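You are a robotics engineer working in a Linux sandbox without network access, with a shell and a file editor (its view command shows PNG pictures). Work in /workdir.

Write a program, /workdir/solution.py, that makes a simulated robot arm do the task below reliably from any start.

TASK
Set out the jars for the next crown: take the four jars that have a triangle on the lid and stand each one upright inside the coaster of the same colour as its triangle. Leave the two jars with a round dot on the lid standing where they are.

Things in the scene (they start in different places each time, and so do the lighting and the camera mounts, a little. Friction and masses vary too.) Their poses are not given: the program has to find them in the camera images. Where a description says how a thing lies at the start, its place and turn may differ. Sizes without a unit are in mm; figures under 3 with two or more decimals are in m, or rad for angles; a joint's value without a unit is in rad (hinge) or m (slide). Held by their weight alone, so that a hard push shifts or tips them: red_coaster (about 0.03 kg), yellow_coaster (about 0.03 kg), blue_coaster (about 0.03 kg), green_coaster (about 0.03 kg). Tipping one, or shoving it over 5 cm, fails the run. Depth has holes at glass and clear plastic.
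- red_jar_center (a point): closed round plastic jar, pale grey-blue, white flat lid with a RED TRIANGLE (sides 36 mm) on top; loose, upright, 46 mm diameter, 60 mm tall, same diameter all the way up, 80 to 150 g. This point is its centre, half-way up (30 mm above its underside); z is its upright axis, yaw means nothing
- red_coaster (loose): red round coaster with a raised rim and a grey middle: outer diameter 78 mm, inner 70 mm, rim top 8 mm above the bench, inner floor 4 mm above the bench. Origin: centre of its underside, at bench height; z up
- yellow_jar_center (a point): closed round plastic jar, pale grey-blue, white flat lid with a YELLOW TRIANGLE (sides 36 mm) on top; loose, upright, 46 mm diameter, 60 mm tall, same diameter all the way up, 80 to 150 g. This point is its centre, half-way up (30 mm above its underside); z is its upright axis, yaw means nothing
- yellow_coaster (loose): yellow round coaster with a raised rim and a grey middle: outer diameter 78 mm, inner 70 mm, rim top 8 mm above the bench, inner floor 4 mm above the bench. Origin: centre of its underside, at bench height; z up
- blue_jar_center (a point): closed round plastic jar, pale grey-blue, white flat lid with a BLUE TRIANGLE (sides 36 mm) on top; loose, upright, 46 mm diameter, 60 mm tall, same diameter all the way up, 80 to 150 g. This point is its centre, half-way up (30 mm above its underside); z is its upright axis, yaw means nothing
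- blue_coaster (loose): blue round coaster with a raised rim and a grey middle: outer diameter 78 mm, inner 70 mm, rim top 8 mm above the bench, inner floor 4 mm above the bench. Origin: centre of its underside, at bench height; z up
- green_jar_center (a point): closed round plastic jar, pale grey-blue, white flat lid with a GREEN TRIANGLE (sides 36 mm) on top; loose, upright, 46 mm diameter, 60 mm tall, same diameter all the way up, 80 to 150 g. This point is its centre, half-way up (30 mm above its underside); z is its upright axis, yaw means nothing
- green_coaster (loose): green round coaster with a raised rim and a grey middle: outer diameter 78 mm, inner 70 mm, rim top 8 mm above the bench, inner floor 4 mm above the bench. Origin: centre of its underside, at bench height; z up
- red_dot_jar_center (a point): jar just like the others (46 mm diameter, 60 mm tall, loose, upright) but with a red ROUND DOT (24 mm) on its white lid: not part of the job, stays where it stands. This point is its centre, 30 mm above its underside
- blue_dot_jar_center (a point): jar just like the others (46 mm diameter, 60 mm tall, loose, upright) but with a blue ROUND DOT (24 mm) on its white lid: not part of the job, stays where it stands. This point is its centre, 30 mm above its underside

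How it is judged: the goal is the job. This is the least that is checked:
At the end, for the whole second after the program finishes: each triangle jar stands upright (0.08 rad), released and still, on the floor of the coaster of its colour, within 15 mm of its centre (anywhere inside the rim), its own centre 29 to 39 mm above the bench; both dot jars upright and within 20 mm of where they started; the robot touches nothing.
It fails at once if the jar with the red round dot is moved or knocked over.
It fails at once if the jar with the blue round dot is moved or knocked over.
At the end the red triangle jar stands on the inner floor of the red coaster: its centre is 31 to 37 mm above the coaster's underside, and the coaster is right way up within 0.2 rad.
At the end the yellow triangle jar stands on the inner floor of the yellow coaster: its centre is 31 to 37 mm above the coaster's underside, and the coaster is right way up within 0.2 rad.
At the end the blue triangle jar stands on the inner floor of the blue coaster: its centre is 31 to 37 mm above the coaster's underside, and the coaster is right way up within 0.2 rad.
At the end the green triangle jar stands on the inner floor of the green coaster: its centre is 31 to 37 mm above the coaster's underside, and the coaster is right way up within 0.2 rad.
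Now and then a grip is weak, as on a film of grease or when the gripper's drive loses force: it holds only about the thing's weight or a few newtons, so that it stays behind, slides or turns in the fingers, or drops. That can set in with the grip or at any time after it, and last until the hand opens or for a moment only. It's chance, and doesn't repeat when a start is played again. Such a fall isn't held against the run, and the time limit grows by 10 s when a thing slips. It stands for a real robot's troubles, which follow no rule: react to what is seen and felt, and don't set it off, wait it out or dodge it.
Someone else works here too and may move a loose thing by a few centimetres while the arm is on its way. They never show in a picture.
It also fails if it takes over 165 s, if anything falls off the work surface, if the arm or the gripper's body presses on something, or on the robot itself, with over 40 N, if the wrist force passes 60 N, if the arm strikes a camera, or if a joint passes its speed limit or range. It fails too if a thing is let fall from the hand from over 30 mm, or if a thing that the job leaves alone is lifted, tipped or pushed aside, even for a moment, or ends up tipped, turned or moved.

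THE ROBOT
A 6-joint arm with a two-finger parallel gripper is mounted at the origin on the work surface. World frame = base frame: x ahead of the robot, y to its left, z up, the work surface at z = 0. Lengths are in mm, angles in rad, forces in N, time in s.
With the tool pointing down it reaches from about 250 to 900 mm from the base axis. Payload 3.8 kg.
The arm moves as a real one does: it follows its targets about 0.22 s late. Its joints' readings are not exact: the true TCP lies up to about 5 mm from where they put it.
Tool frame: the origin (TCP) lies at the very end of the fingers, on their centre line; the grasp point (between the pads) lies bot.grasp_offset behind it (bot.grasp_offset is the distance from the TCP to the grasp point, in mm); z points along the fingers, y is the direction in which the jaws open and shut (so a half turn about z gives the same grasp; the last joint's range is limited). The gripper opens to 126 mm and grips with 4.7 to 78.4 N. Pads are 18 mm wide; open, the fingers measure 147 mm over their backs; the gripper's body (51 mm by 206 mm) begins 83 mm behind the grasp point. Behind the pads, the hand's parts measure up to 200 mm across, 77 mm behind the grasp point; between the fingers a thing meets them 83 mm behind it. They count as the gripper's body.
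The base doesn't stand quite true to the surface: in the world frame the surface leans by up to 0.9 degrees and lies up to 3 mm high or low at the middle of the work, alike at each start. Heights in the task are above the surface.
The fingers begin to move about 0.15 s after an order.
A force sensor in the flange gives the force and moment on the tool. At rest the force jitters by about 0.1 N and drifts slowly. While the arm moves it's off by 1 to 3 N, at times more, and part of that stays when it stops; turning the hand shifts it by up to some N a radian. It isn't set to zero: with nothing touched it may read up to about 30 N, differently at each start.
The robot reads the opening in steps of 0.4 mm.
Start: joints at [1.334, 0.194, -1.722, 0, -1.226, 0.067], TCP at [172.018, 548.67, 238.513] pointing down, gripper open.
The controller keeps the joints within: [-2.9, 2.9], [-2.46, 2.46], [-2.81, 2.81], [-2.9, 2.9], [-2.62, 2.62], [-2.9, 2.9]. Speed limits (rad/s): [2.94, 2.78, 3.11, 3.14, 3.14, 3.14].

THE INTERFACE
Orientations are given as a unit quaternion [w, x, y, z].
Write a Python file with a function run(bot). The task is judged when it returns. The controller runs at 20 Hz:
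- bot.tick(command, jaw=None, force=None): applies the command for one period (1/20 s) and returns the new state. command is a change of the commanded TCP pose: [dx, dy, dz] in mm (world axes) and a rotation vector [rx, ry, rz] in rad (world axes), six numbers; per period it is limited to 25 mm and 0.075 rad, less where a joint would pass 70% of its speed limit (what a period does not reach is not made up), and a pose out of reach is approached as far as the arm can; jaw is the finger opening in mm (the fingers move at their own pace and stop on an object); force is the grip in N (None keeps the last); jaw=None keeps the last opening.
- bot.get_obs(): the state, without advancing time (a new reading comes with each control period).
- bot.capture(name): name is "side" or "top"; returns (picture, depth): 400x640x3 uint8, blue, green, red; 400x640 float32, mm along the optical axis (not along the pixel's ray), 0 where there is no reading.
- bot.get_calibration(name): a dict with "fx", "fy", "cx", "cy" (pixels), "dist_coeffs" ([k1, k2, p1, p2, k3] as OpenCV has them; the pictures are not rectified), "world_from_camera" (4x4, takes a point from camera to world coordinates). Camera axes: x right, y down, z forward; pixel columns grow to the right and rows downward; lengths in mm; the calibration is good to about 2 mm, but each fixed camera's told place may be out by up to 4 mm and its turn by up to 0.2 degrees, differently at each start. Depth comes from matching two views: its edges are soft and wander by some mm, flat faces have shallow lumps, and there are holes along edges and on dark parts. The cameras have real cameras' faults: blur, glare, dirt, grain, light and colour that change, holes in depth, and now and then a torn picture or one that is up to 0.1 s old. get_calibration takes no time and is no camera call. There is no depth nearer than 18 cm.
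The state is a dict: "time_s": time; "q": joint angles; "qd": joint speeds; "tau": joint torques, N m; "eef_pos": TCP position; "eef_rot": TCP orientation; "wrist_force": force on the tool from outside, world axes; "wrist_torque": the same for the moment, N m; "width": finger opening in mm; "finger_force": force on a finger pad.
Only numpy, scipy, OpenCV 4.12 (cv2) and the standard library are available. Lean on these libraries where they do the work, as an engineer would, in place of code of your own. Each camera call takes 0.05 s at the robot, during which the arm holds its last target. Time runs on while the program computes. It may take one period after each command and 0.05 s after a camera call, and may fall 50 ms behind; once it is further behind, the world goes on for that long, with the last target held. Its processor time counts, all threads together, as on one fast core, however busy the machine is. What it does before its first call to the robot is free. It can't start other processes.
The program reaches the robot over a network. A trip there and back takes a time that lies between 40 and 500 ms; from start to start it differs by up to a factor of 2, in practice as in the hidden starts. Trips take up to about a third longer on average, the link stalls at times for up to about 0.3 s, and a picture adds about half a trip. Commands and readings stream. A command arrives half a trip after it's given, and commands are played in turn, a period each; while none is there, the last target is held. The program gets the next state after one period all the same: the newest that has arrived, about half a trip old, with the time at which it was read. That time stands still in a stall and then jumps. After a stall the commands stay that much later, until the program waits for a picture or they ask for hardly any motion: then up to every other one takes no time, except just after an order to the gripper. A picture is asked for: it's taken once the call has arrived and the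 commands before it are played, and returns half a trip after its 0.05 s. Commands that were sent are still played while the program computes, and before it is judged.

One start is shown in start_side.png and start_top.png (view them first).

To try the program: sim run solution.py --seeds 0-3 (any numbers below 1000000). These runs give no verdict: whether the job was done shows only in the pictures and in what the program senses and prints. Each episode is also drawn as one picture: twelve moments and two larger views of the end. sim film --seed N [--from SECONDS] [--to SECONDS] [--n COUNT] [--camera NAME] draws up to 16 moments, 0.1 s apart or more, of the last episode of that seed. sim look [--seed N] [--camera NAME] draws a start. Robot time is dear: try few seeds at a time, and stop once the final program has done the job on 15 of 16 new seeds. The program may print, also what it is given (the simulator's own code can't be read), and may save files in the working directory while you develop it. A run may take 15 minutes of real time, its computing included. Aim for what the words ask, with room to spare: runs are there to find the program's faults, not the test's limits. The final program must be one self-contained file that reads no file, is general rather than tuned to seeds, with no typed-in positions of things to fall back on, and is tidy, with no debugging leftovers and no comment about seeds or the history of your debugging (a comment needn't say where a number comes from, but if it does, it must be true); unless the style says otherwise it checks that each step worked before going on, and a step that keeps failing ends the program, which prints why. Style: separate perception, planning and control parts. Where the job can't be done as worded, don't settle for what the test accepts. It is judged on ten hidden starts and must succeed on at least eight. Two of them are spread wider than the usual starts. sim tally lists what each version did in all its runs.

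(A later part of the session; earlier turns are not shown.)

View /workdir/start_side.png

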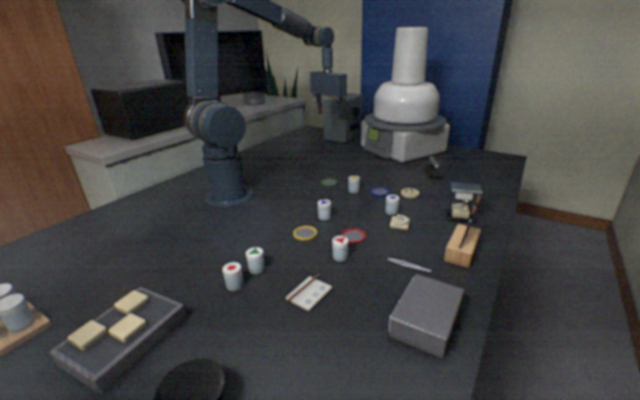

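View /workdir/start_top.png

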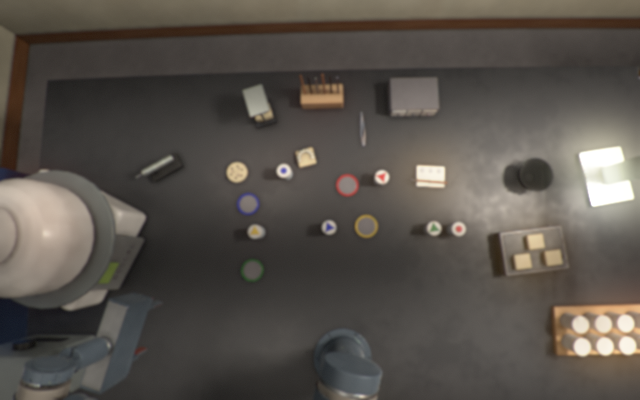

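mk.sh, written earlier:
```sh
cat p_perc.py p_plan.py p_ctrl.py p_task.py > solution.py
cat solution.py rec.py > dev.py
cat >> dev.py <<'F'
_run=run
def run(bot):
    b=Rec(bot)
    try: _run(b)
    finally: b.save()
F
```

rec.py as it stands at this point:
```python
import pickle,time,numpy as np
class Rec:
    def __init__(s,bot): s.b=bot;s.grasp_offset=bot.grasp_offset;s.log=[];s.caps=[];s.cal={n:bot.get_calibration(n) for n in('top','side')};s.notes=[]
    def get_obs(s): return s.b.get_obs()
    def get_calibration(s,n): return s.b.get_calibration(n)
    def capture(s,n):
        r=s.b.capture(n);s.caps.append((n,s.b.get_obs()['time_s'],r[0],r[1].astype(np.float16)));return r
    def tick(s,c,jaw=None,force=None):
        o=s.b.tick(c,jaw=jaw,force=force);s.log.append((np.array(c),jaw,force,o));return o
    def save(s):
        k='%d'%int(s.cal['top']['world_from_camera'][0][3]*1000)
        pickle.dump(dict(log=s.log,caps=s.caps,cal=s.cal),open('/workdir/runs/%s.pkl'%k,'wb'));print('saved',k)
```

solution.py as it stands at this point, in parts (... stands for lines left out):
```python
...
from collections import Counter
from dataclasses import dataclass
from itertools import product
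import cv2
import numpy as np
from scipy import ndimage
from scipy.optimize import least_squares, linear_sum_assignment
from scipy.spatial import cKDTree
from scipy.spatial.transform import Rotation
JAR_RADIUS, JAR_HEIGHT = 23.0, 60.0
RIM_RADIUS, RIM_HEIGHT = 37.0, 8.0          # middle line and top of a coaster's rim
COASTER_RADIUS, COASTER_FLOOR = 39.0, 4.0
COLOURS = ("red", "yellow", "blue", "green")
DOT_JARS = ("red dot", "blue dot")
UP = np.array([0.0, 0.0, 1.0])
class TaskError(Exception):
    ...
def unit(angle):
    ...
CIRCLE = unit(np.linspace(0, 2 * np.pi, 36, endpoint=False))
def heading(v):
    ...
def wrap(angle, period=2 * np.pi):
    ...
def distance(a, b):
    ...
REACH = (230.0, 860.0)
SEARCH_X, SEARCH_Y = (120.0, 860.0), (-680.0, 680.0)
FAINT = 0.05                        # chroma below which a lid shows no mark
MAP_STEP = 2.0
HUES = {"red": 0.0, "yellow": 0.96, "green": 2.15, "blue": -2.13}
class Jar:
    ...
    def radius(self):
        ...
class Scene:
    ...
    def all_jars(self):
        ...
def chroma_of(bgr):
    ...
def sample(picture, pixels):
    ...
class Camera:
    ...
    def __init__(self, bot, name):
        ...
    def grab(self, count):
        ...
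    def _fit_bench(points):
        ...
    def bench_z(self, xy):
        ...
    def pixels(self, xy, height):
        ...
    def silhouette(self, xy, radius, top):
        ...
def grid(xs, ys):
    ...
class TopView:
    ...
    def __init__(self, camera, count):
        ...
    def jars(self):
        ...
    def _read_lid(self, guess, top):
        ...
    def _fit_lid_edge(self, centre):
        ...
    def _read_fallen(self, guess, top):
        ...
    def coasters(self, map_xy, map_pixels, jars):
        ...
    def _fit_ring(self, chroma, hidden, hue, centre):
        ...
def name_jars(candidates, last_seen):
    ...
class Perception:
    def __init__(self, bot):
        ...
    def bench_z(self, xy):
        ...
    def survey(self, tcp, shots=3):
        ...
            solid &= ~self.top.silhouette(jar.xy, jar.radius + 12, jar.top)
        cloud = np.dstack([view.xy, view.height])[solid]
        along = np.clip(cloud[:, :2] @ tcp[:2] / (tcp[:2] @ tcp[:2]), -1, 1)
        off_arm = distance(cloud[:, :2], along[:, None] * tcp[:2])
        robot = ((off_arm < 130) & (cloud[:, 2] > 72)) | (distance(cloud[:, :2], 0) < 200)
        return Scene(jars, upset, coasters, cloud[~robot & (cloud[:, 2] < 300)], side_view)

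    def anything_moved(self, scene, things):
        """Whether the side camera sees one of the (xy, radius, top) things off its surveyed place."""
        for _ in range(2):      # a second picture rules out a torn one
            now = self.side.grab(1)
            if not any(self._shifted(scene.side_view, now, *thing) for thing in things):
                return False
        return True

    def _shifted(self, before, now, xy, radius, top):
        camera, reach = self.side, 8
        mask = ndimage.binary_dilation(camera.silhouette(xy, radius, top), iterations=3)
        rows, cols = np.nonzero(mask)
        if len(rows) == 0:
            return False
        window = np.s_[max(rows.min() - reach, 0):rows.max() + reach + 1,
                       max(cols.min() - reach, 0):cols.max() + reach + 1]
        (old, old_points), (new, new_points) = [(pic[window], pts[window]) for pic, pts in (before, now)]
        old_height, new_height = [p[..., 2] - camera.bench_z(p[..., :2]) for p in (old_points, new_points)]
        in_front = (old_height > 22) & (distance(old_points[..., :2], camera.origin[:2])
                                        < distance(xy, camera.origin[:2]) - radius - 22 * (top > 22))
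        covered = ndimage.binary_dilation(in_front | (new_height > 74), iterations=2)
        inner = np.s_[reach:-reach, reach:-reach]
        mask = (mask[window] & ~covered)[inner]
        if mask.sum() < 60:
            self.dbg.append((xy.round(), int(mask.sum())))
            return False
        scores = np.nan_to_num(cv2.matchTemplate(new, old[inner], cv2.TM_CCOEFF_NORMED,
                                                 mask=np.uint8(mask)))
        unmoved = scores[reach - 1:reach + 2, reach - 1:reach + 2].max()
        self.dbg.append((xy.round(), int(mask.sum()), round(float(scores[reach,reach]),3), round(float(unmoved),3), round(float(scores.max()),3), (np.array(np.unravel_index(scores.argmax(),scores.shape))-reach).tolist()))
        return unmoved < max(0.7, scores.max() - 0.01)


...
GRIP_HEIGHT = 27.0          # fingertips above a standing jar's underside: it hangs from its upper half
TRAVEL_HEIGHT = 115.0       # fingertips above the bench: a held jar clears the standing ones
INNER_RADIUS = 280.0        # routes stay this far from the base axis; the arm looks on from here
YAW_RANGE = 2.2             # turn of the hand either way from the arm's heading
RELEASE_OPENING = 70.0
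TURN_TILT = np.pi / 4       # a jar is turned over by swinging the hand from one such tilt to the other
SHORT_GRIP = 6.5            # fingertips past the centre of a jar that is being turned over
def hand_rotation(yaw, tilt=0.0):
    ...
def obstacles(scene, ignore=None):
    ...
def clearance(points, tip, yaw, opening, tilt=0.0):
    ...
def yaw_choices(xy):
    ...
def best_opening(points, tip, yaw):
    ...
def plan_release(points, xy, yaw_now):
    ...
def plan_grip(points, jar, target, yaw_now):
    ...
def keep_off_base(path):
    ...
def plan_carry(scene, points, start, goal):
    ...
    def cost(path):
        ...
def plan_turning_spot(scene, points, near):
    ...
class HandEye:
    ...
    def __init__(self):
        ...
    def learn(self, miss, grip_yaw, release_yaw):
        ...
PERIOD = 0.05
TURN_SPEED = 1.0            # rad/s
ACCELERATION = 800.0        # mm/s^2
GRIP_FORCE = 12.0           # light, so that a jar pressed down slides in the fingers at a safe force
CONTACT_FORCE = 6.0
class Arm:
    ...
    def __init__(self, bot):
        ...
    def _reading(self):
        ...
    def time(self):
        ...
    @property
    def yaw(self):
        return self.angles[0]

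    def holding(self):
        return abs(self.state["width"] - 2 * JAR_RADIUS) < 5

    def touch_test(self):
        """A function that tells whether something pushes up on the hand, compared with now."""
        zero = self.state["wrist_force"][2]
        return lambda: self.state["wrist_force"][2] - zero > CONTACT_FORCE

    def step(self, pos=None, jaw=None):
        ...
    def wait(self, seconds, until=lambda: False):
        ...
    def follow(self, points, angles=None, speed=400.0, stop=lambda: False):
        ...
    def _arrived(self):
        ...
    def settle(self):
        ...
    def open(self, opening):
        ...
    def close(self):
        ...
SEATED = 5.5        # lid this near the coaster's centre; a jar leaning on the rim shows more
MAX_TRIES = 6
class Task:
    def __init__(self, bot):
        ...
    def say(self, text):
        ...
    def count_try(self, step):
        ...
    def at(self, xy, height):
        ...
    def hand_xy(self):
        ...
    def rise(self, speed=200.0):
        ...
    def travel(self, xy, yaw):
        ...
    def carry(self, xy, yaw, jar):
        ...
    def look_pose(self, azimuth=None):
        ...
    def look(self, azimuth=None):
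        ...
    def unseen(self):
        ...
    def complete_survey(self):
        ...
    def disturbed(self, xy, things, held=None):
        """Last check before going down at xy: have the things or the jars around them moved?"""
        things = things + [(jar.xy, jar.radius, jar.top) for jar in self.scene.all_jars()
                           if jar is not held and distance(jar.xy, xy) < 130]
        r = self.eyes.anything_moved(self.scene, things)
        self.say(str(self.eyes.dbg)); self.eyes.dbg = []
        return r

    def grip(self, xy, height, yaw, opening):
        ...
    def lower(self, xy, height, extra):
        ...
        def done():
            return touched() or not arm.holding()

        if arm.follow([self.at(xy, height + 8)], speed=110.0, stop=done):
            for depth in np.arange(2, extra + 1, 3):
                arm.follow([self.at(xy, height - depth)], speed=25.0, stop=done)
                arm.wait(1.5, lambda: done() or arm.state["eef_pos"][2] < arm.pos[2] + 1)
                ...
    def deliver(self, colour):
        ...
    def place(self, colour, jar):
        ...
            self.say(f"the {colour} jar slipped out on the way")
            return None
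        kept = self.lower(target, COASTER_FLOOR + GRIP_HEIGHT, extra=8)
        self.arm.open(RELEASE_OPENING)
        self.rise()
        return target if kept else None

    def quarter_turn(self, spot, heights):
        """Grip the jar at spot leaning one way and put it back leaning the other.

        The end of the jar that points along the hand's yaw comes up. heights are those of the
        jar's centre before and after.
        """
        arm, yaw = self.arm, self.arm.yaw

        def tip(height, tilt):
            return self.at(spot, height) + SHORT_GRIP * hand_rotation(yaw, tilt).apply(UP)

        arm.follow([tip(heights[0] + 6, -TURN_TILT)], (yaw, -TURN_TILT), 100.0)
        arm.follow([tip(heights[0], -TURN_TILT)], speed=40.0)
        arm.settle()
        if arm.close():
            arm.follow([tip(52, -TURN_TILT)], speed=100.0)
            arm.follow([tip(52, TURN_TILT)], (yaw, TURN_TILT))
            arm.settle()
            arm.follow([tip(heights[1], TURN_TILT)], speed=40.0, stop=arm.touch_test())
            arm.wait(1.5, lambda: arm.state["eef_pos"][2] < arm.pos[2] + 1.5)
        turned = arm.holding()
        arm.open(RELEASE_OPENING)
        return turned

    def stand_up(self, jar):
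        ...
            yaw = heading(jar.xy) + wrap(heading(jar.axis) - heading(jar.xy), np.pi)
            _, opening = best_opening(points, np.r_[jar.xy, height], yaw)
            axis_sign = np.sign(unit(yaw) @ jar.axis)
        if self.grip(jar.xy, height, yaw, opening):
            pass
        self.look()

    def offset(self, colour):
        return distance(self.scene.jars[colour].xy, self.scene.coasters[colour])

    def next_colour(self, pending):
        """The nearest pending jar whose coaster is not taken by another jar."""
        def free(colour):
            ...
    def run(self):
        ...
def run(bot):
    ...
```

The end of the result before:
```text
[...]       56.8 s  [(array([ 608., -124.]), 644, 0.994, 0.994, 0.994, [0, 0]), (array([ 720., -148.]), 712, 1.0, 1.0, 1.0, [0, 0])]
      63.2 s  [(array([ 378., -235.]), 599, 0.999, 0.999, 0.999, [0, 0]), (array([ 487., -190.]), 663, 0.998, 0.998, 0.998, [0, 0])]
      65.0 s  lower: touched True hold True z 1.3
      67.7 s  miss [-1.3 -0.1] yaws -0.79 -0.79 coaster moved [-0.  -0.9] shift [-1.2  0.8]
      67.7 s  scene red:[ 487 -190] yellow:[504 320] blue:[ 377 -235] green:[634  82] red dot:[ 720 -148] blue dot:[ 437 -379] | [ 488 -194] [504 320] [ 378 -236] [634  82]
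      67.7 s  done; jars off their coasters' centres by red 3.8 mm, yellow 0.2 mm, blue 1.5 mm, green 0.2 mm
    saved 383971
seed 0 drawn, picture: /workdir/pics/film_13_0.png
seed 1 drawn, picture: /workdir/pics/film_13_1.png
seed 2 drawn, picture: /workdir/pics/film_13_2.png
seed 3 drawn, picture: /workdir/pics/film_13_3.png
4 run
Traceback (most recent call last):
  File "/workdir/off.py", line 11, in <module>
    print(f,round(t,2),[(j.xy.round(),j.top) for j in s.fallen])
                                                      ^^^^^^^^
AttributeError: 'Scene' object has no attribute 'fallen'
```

View /workdir/pics/film_13_1.png

```bash
cd /workdir; rm runs/*; python3 - <<'E'
s=open('rec.py').read()
s=s.replace("pickle.dump(dict(log=s.log,caps=s.caps,cal=s.cal),open('/workdir/runs/%s.pkl'%k,'wb'));print('saved',k)",
"""pickle.dump(dict(log=s.log,cal=s.cal,n=len(s.caps),notes=s.notes),open('/workdir/runs/%s.pkl'%k,'wb'));print('saved',k)
        for i in range(0,len(s.caps),10): pickle.dump(s.caps[i:i+10],open('/workdir/runs/%s_%d.cap'%(k,i//10),'wb'))""")
open('rec.py','w').write(s)

s=open('p_perc.py').read()
s=s.replace('''    def anything_moved(self, scene, things):
        """Whether the side camera sees one of the (xy, radius, top) things off its surveyed place."""
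''','''    def anything_moved(self, scene, things, taken=None):
        """Whether the side camera sees one of the (xy, radius, top) things off its surveyed place.

        taken is a jar that the robot itself has removed since the survey.
        """
        ignored = np.zeros((400, 640), bool)
        if taken is not None:
            ignored = self.side.silhouette(taken.xy, taken.radius + 12, taken.top + 10)
''')
s=s.replace("self._shifted(scene.side_view, now, *thing)","self._shifted(scene.side_view, now, ignored, *thing)")
s=s.replace("def _shifted(self, before, now, xy","def _shifted(self, before, now, ignored, xy")
s=s.replace("mask = (mask[window] & ~covered)[inner]","mask = (mask[window] & ~covered & ~ignored[window])[inner]")
open('p_perc.py','w').write(s)

s=open('p_task.py').read()
s=s.replace("self.eyes.anything_moved(self.scene, things)","self.eyes.anything_moved(self.scene, things, held)")
a=s.index("    def quarter_turn"); b=s.index("    def offset")
s=s[:a]+'''    def quarter_turn(self, spot, side, before, after):
        """Grip the jar at spot leaning one way and put it back leaning the other.

        The end of the jar that points along (side = 1) or against (side = -1) the hand's yaw
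        comes up. before and after are the heights of the jar's centre.
        """
        arm, yaw, tilt = self.arm, self.arm.yaw, side * TURN_TILT

        def tip(height, lean):
            return self.at(spot, height) + SHORT_GRIP * hand_rotation(yaw, lean).apply(UP)

        arm.follow([tip(before + 8, -tilt)], (yaw, -tilt), 100.0)
        arm.follow([tip(before, -tilt)], speed=40.0)
        arm.settle()
        if arm.close():
            arm.follow([tip(52, -tilt)], speed=100.0)
            arm.follow([tip(52, tilt)], (yaw, tilt))
            arm.settle()
            arm.follow([tip(after, tilt)], speed=40.0, stop=arm.touch_test())
            arm.wait(1.5, arm.down)
        turned = arm.holding()
        arm.open(RELEASE_OPENING)
        return turned

    def stand_up(self, jar):
        """Take a lying or upside-down jar to a clear spot and turn it lid up; ends with a survey."""
        points = obstacles(self.scene, jar)
        spot = plan_turning_spot(self.scene, points, jar.xy)
        lying, standing = JAR_RADIUS, JAR_HEIGHT / 2
        if jar.axis is None:
            height, side, turns = GRIP_HEIGHT, 1, [(standing, lying), (lying, standing)]
            yaw, opening = plan_grip(points, jar, spot, self.arm.yaw)
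        else:
            height, turns = lying - SHORT_GRIP, [(lying, standing)]
            yaw = heading(jar.xy) + wrap(heading(jar.axis) - heading(jar.xy), np.pi)
            side = np.sign(unit(yaw) @ jar.axis)
            _, opening = best_opening(points, np.r_[jar.xy, height], yaw)
        sideways = heading(spot) + np.copysign(np.pi / 2, yaw - heading(spot))
        if self.grip(jar.xy, jar.base + height, yaw, opening) and self.carry(spot, sideways, jar):
            kept = self.lower(spot, height, extra=2)
            self.arm.open(RELEASE_OPENING)
            for before, after in turns:
                kept = kept and self.quarter_turn(spot, side, before, after)
            self.rise()
        self.look()

'''+s[b:]
s=s.replace('''arm.wait(1.5, lambda: done() or arm.state["eef_pos"][2] < arm.pos[2] + 1)''','''arm.wait(1.5, lambda: done() or arm.down())''')
open('p_task.py','w').write(s)
s=open('p_ctrl.py').read()
s=s.replace('''    def touch_test''','''    def down(self):
        """Whether the readings have come down to the commanded height."""
        return self.state["eef_pos"][2] < self.pos[2] + 1

    def touch_test''')
open('p_ctrl.py','w').write(s)
E
sh mk.sh; cat solution.py rec.py > e2.py; cat >> e2.py <<'E'
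def run(bot):
    b=Rec(bot);t=Task(b);arm=t.arm
    rng=np.random.default_rng(int(b.cal['top']['world_from_camera'][0][3]*1000))
    try:
        t.scene=t.eyes.survey(arm.pos)
        for c in rng.permutation(COLOURS)[:3]:
            jar=t.scene.jars[c];pts=obstacles(t.scene,jar)
            spot=plan_turning_spot(t.scene,pts,jar.xy);yaw,op=plan_grip(pts,jar,spot,arm.yaw)
            sw=heading(spot)+np.copysign(np.pi/2,yaw-heading(spot))
            if t.grip(jar.xy,GRIP_HEIGHT,yaw,op) and t.carry(spot,sw,jar):
                t.lower(spot,GRIP_HEIGHT,2);arm.open(70)
                t.say(f'turn {spot} {t.quarter_turn(spot,1,30,23)} q {arm.state["q"].round(2)}')
                arm.follow([t.at(spot,22)],(sw,0),50);arm.follow([t.at(spot,16.5)],speed=40);arm.settle();arm.close();t.rise()
                y=heading(jar.xy)+rng.uniform(-1.6,1.6)
                t.carry(jar.xy,y,jar);t.lower(jar.xy,16.5,2);arm.open(60);t.rise()
                b.notes.append((c,jar.xy,y+np.pi));t.say(f'laid {c} {jar.xy} lid dir {y+np.pi}')
            t.look();t.say(str(t.scene.upset))
    finally: b.save()
E
sim run e2.py --seeds 4-7
```

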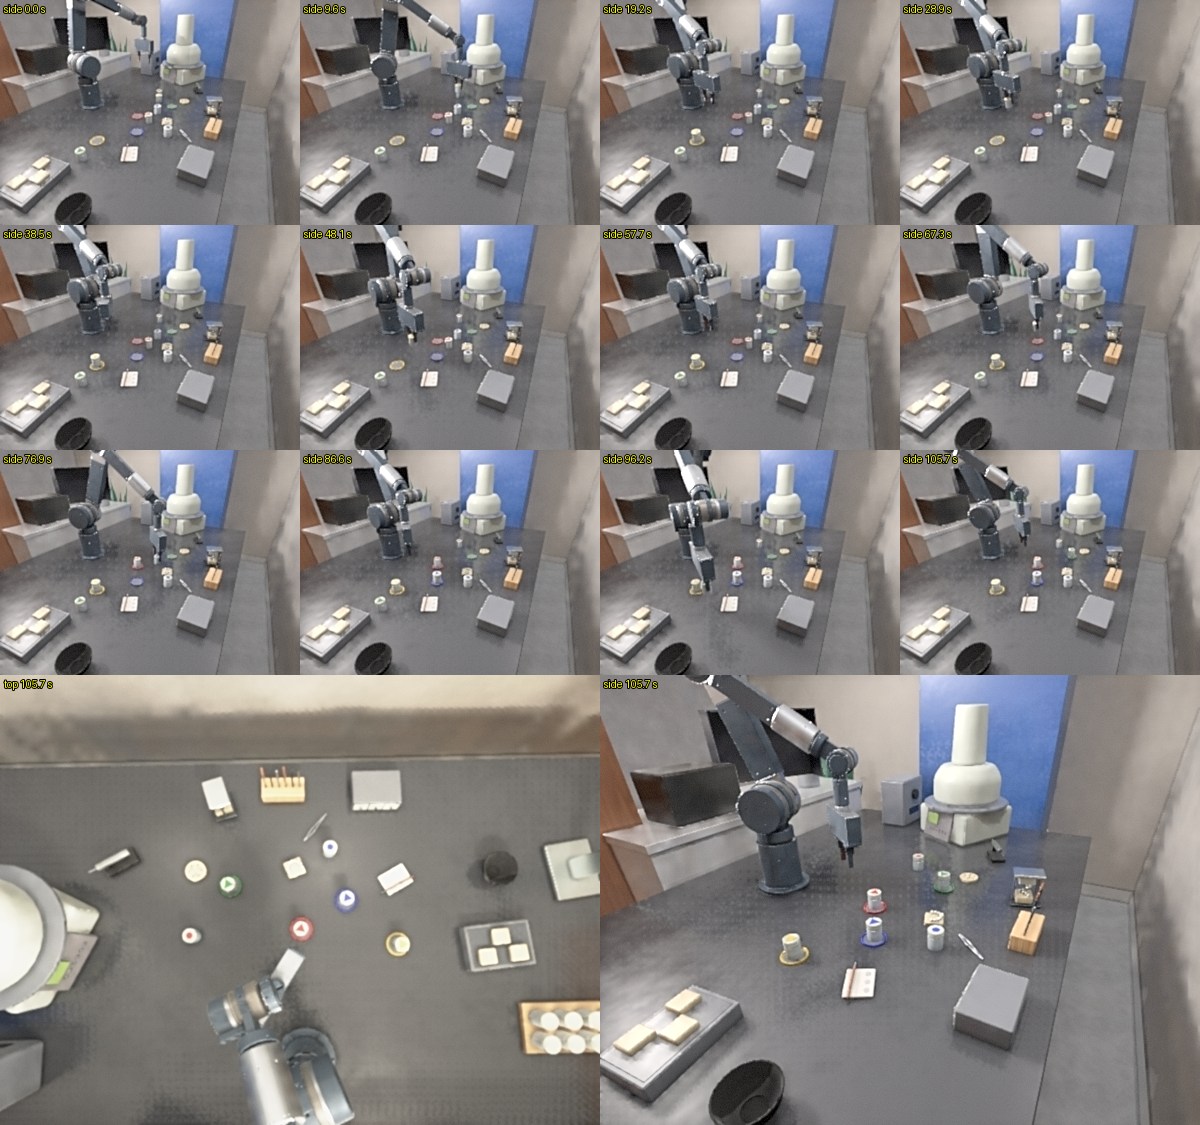

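```text
seed 4: ran (95.11 s, 1.99 s of it while the program computed)
  peaks (forces smoothed over 0.04 s; joint_speed as a share of its limit): {'wrist_N': 27.38, 'joint_speed': 0.61}
  printed:
       4.5 s  [(array([393., 264.]), 373, 0.998, 0.998, 0.998, [0, 0]), (array([503., 229.]), 412, 0.996, 0.996, 0.996, [0, 0])]
      12.1 s  lower: touched True hold True z 1.8
      20.6 s  turn [357.1911602   44.88290402] True q [-0.41  0.46 -2.15  0.74 -1.13 -2.64]
      28.8 s  lower: touched True hold True z 0.1
      29.9 s  laid green [503.49200003 228.91375358] lid dir 2.7113137465862014
      31.7 s  [Jar(xy=array([494.23125322, 225.51523515]), top=45.49916076660156, chroma=None, triangularity=0.0, axis=None, base=0.0)]
      35.6 s  [(array([ 488., -117.]), 524, 0.996, 0.996, 0.996, [0, 0]), (array([599., -89.]), 553, 0.998, 0.998, 0.998, [0, 0])]
      43.7 s  lower: touched True hold True z 1.9
      52.4 s  turn [ 316.27561661 -228.18793645] True q [-1.13  0.49 -2.09  0.75 -1.14 -2.61]
      59.8 s  lower: touched True hold True z 0.2
      60.9 s  laid yellow [598.80176867 -89.44506809] lid dir 4.276106732848705
      62.8 s  [Jar(xy=array([493.38045164, 226.23668122]), top=45.32738494873047, chroma=None, triangularity=0.0, axis=None, base=0.0), Jar(xy=array([591.10564254, -90.91723889]), top=40.23773956298828, chroma=None, triangularity=0.0, axis=None, base=0.0)]
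      66.1 s  [(array([ 488., -117.]), 545, 0.998, 0.998, 0.998, [0, 0]), (array([591., -91.]), 453, 0.999, 0.999, 0.999, [0, 0])]
      74.1 s  lower: touched True hold True z 1.0
      82.8 s  turn [ 329.25999099 -306.73744201] True q [-1.2   0.56 -1.97  0.77 -1.16 -2.54]
      89.9 s  lower: touched True hold True z 0.7
      91.1 s  laid red [ 488.49100686 -116.61426224] lid dir 3.9031262352341547
      92.7 s  [Jar(xy=array([494.94327019, 225.20915054]), top=46.784217834472656, chroma=None, triangularity=0.0, axis=None, base=0.0), Jar(xy=array([ 480.68505918, -114.77421314]), top=42.25825119018555, chroma=None, triangularity=0.0, axis=None, base=0.0), Jar(xy=array([591.50542398, -91.30397653]), top=41.604644775390625, chroma=None, triangularity=0.0, axis=None, base=0.0)]
    saved 361683
seed 5: ran (106.12 s, 1.93 s of it while the program computed)
  peaks (forces smoothed over 0.04 s; joint_speed as a share of its limit): {'wrist_N': 27.85, 'joint_speed': 0.63}
  printed:
       5.9 s  [(array([ 385., -193.]), 600, 0.995, 0.995, 0.995, [0, 0]), (array([427., -75.]), 535, 0.995, 0.995, 0.995, [0, 0])]
      13.6 s  lower: touched True hold True z 1.0
      23.9 s  turn [ 340.60451019 -245.74085463] True q [-1.1   0.47 -2.04  0.75 -1.19 -2.53]
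      32.2 s  lower: touched True hold True z -1.2
      33.5 s  laid yellow [ 385.02689583 -193.0590889 ] lid dir 1.8913478019872536
      35.0 s  []
      39.2 s  [(array([675., -88.]), 644, 0.996, 0.996, 0.996, [0, 0])]
      48.5 s  lower: touched True hold True z -0.2
      56.4 s  turn [267.61782944 193.08210007] True q [ 1.32  0.42 -2.35 -0.67 -1.06  2.82]
      64.6 s  lower: touched False hold True z -1.2
      65.9 s  laid green [675.19273536 -88.39571149] lid dir 3.4442972650599075
      68.0 s  [Jar(xy=array([691.03542441, -74.82681183]), top=44.68376922607422, chroma=None, triangularity=0.0, axis=None, base=0.0)]
      72.3 s  [(array([647., 241.]), 441, 0.983, 0.983, 0.983, [0, 0])]
      82.5 s  lower: touched True hold True z -0.5
      90.4 s  turn [ 417.06265526 -388.53409321] True q [-1.11  0.7  -1.69  0.78 -1.22 -2.39]
      99.3 s  lower: touched False hold True z -1.0
     100.6 s  laid blue [646.77762427 240.89945094] lid dir 1.9425595183403506
     102.8 s  [Jar(xy=array([692.52375934, -75.59369944]), top=44.690399169921875, chroma=None, triangularity=0.0, axis=None, base=0.0), Jar(xy=array([638.00228707, 243.19062096]), top=41.67921447753906, chroma=None, triangularity=0.0, axis=None, base=0.0)]
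    saved 370126
seed 6: ran (99.91 s, 2.02 s of it while the program computed)
  peaks (forces smoothed over 0.04 s; joint_speed as a share of its limit): {'wrist_N': 26.5, 'joint_speed': 0.53}
  printed:
       6.2 s  [(array([ 416., -316.]), 690, 0.993, 0.993, 0.993, [0, 0])]
      13.7 s  lower: touched True hold True z 0.7
      22.7 s  turn [ 413.59119095 -298.3996092 ] True q [-1.03  0.62 -1.84  0.78 -1.19 -2.46]
      30.9 s  lower: touched True hold True z 0.7
      32.1 s  laid green [ 416.48357551 -316.08232957] lid dir 2.1334328643359894
      34.0 s  [Jar(xy=array([ 413.08617662, -314.74210861]), top=46.487918853759766, chroma=None, triangularity=0.0, axis=None, base=0.0)]
      37.7 s  [(array([419., -30.]), 494, 0.998, 0.998, 0.998, [0, 0])]
      46.5 s  lower: touched True hold True z 1.0
      55.4 s  turn [446.48895025 -56.10363002] True q [-0.57  0.55 -1.97  0.77 -1.17 -2.53]
      62.9 s  lower: touched True hold True z 1.1
      64.1 s  laid yellow [418.76351746 -30.31828187] lid dir 3.4827571361995764
      65.5 s  [Jar(xy=array([412.01021543, -30.65044542]), top=45.32426834106445, chroma=None, triangularity=0.0, axis=None, base=0.0), Jar(xy=array([ 412.38658768, -314.00027253]), top=44.88840866088867, chroma=None, triangularity=0.0, axis=None, base=0.0)]
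      69.8 s  [(array([ 660., -175.]), 676, 0.969, 0.969, 0.969, [0, 0])]
      77.7 s  lower: touched True hold True z 1.9
      86.5 s  turn [ 446.64365852 -175.81081396] True q [-0.8   0.58 -1.91  0.78 -1.18 -2.5 ]
      93.6 s  lower: touched True hold True z -0.1
      94.8 s  laid blue [ 659.78029288 -175.12371252] lid dir 4.404970730877594
      97.0 s  [Jar(xy=array([410.8371089 , -30.09445379]), top=47.33634567260742, chroma=None, triangularity=0.0, axis=None, base=0.0), Jar(xy=array([ 655.45389118, -172.67028166]), top=45.97191619873047, chroma=None, triangularity=0.0, axis=None, base=0.0), Jar(xy=array([ 411.3199651 , -315.51959029]), top=43.907073974609375, chroma=None, triangularity=0.0, axis=None, base=0.0)]
    saved 398162
seed 7: ran (104.03 s, 1.8 s of it while the program computed)
  peaks (forces smoothed over 0.04 s; joint_speed as a share of its limit): {'wrist_N': 30.43, 'joint_speed': 0.57}
  printed:
       5.6 s  [(array([555.,  79.]), 474, 0.998, 0.998, 0.998, [0, 0])]
      13.8 s  lower: touched True hold True z 1.5
      22.8 s  turn [362.89797255 142.84628634] True q [-0.13  0.47 -2.1   0.75 -1.15 -2.59]
      30.5 s  lower: touched True hold True z 0.1
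      31.8 s  laid green [554.98881219  78.96878566] lid dir 3.740662067297026
      33.6 s  [Jar(xy=array([551.60408803,  81.45908406]), top=43.75276184082031, chroma=None, triangularity=0.0, axis=None, base=0.0)]
      37.3 s  [(array([545., -54.]), 543, 0.998, 0.998, 0.998, [0, 0]), (array([ 639., -108.]), 601, 1.0, 1.0, 1.0, [0, 0])]
      46.8 s  lower: touched True hold True z 1.3
      55.8 s  turn [417.06265526 388.53409321] True q [ 1.19  0.68 -1.84 -0.77 -1.16  2.53]
      64.2 s  lower: touched True hold True z 1.7
      65.4 s  laid red [544.93823487 -54.03201938] lid dir 2.221904029048254
      67.2 s  [Jar(xy=array([550.79160428,  83.75731452]), top=43.869361877441406, chroma=None, triangularity=0.0, axis=None, base=0.0), Jar(xy=array([540.60897526, -58.56771273]), top=42.87276077270508, chroma=None, triangularity=0.0, axis=None, base=0.0)]
      71.1 s  [(array([ 372., -249.]), 613, 0.999, 0.999, 0.999, [0, 0])]
      79.8 s  lower: touched True hold True z 0.8
      88.8 s  turn [ 329.25999099 -306.73744201] True q [-0.21  0.54 -2.11 -0.75 -1.1   2.68]
      98.2 s  lower: touched True hold True z 2.6
      99.4 s  laid yellow [ 371.90143821 -249.2782306 ] lid dir 4.09595699615915
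     101.0 s  [Jar(xy=array([550.42352897,  81.72747191]), top=44.66672134399414, chroma=None, triangularity=0.0, axis=None, base=0.0), Jar(xy=array([ 371.60986951, -241.51825545]), top=43.89440155029297, chroma=None, triangularity=0.0, axis=None, base=0.0), Jar(xy=array([543.13791869, -59.71368459]), top=42.15476989746094, chroma=None, triangularity=0.0, axis=None, base=0.0)]
    saved 358619
seed 4 drawn, picture: /workdir/pics/film_17_4.png
seed 5 drawn, picture: /workdir/pics/film_17_5.png
seed 6 drawn, picture: /workdir/pics/film_17_6.png
seed 7 drawn, picture: /workdir/pics/film_17_7.png
4 run
```

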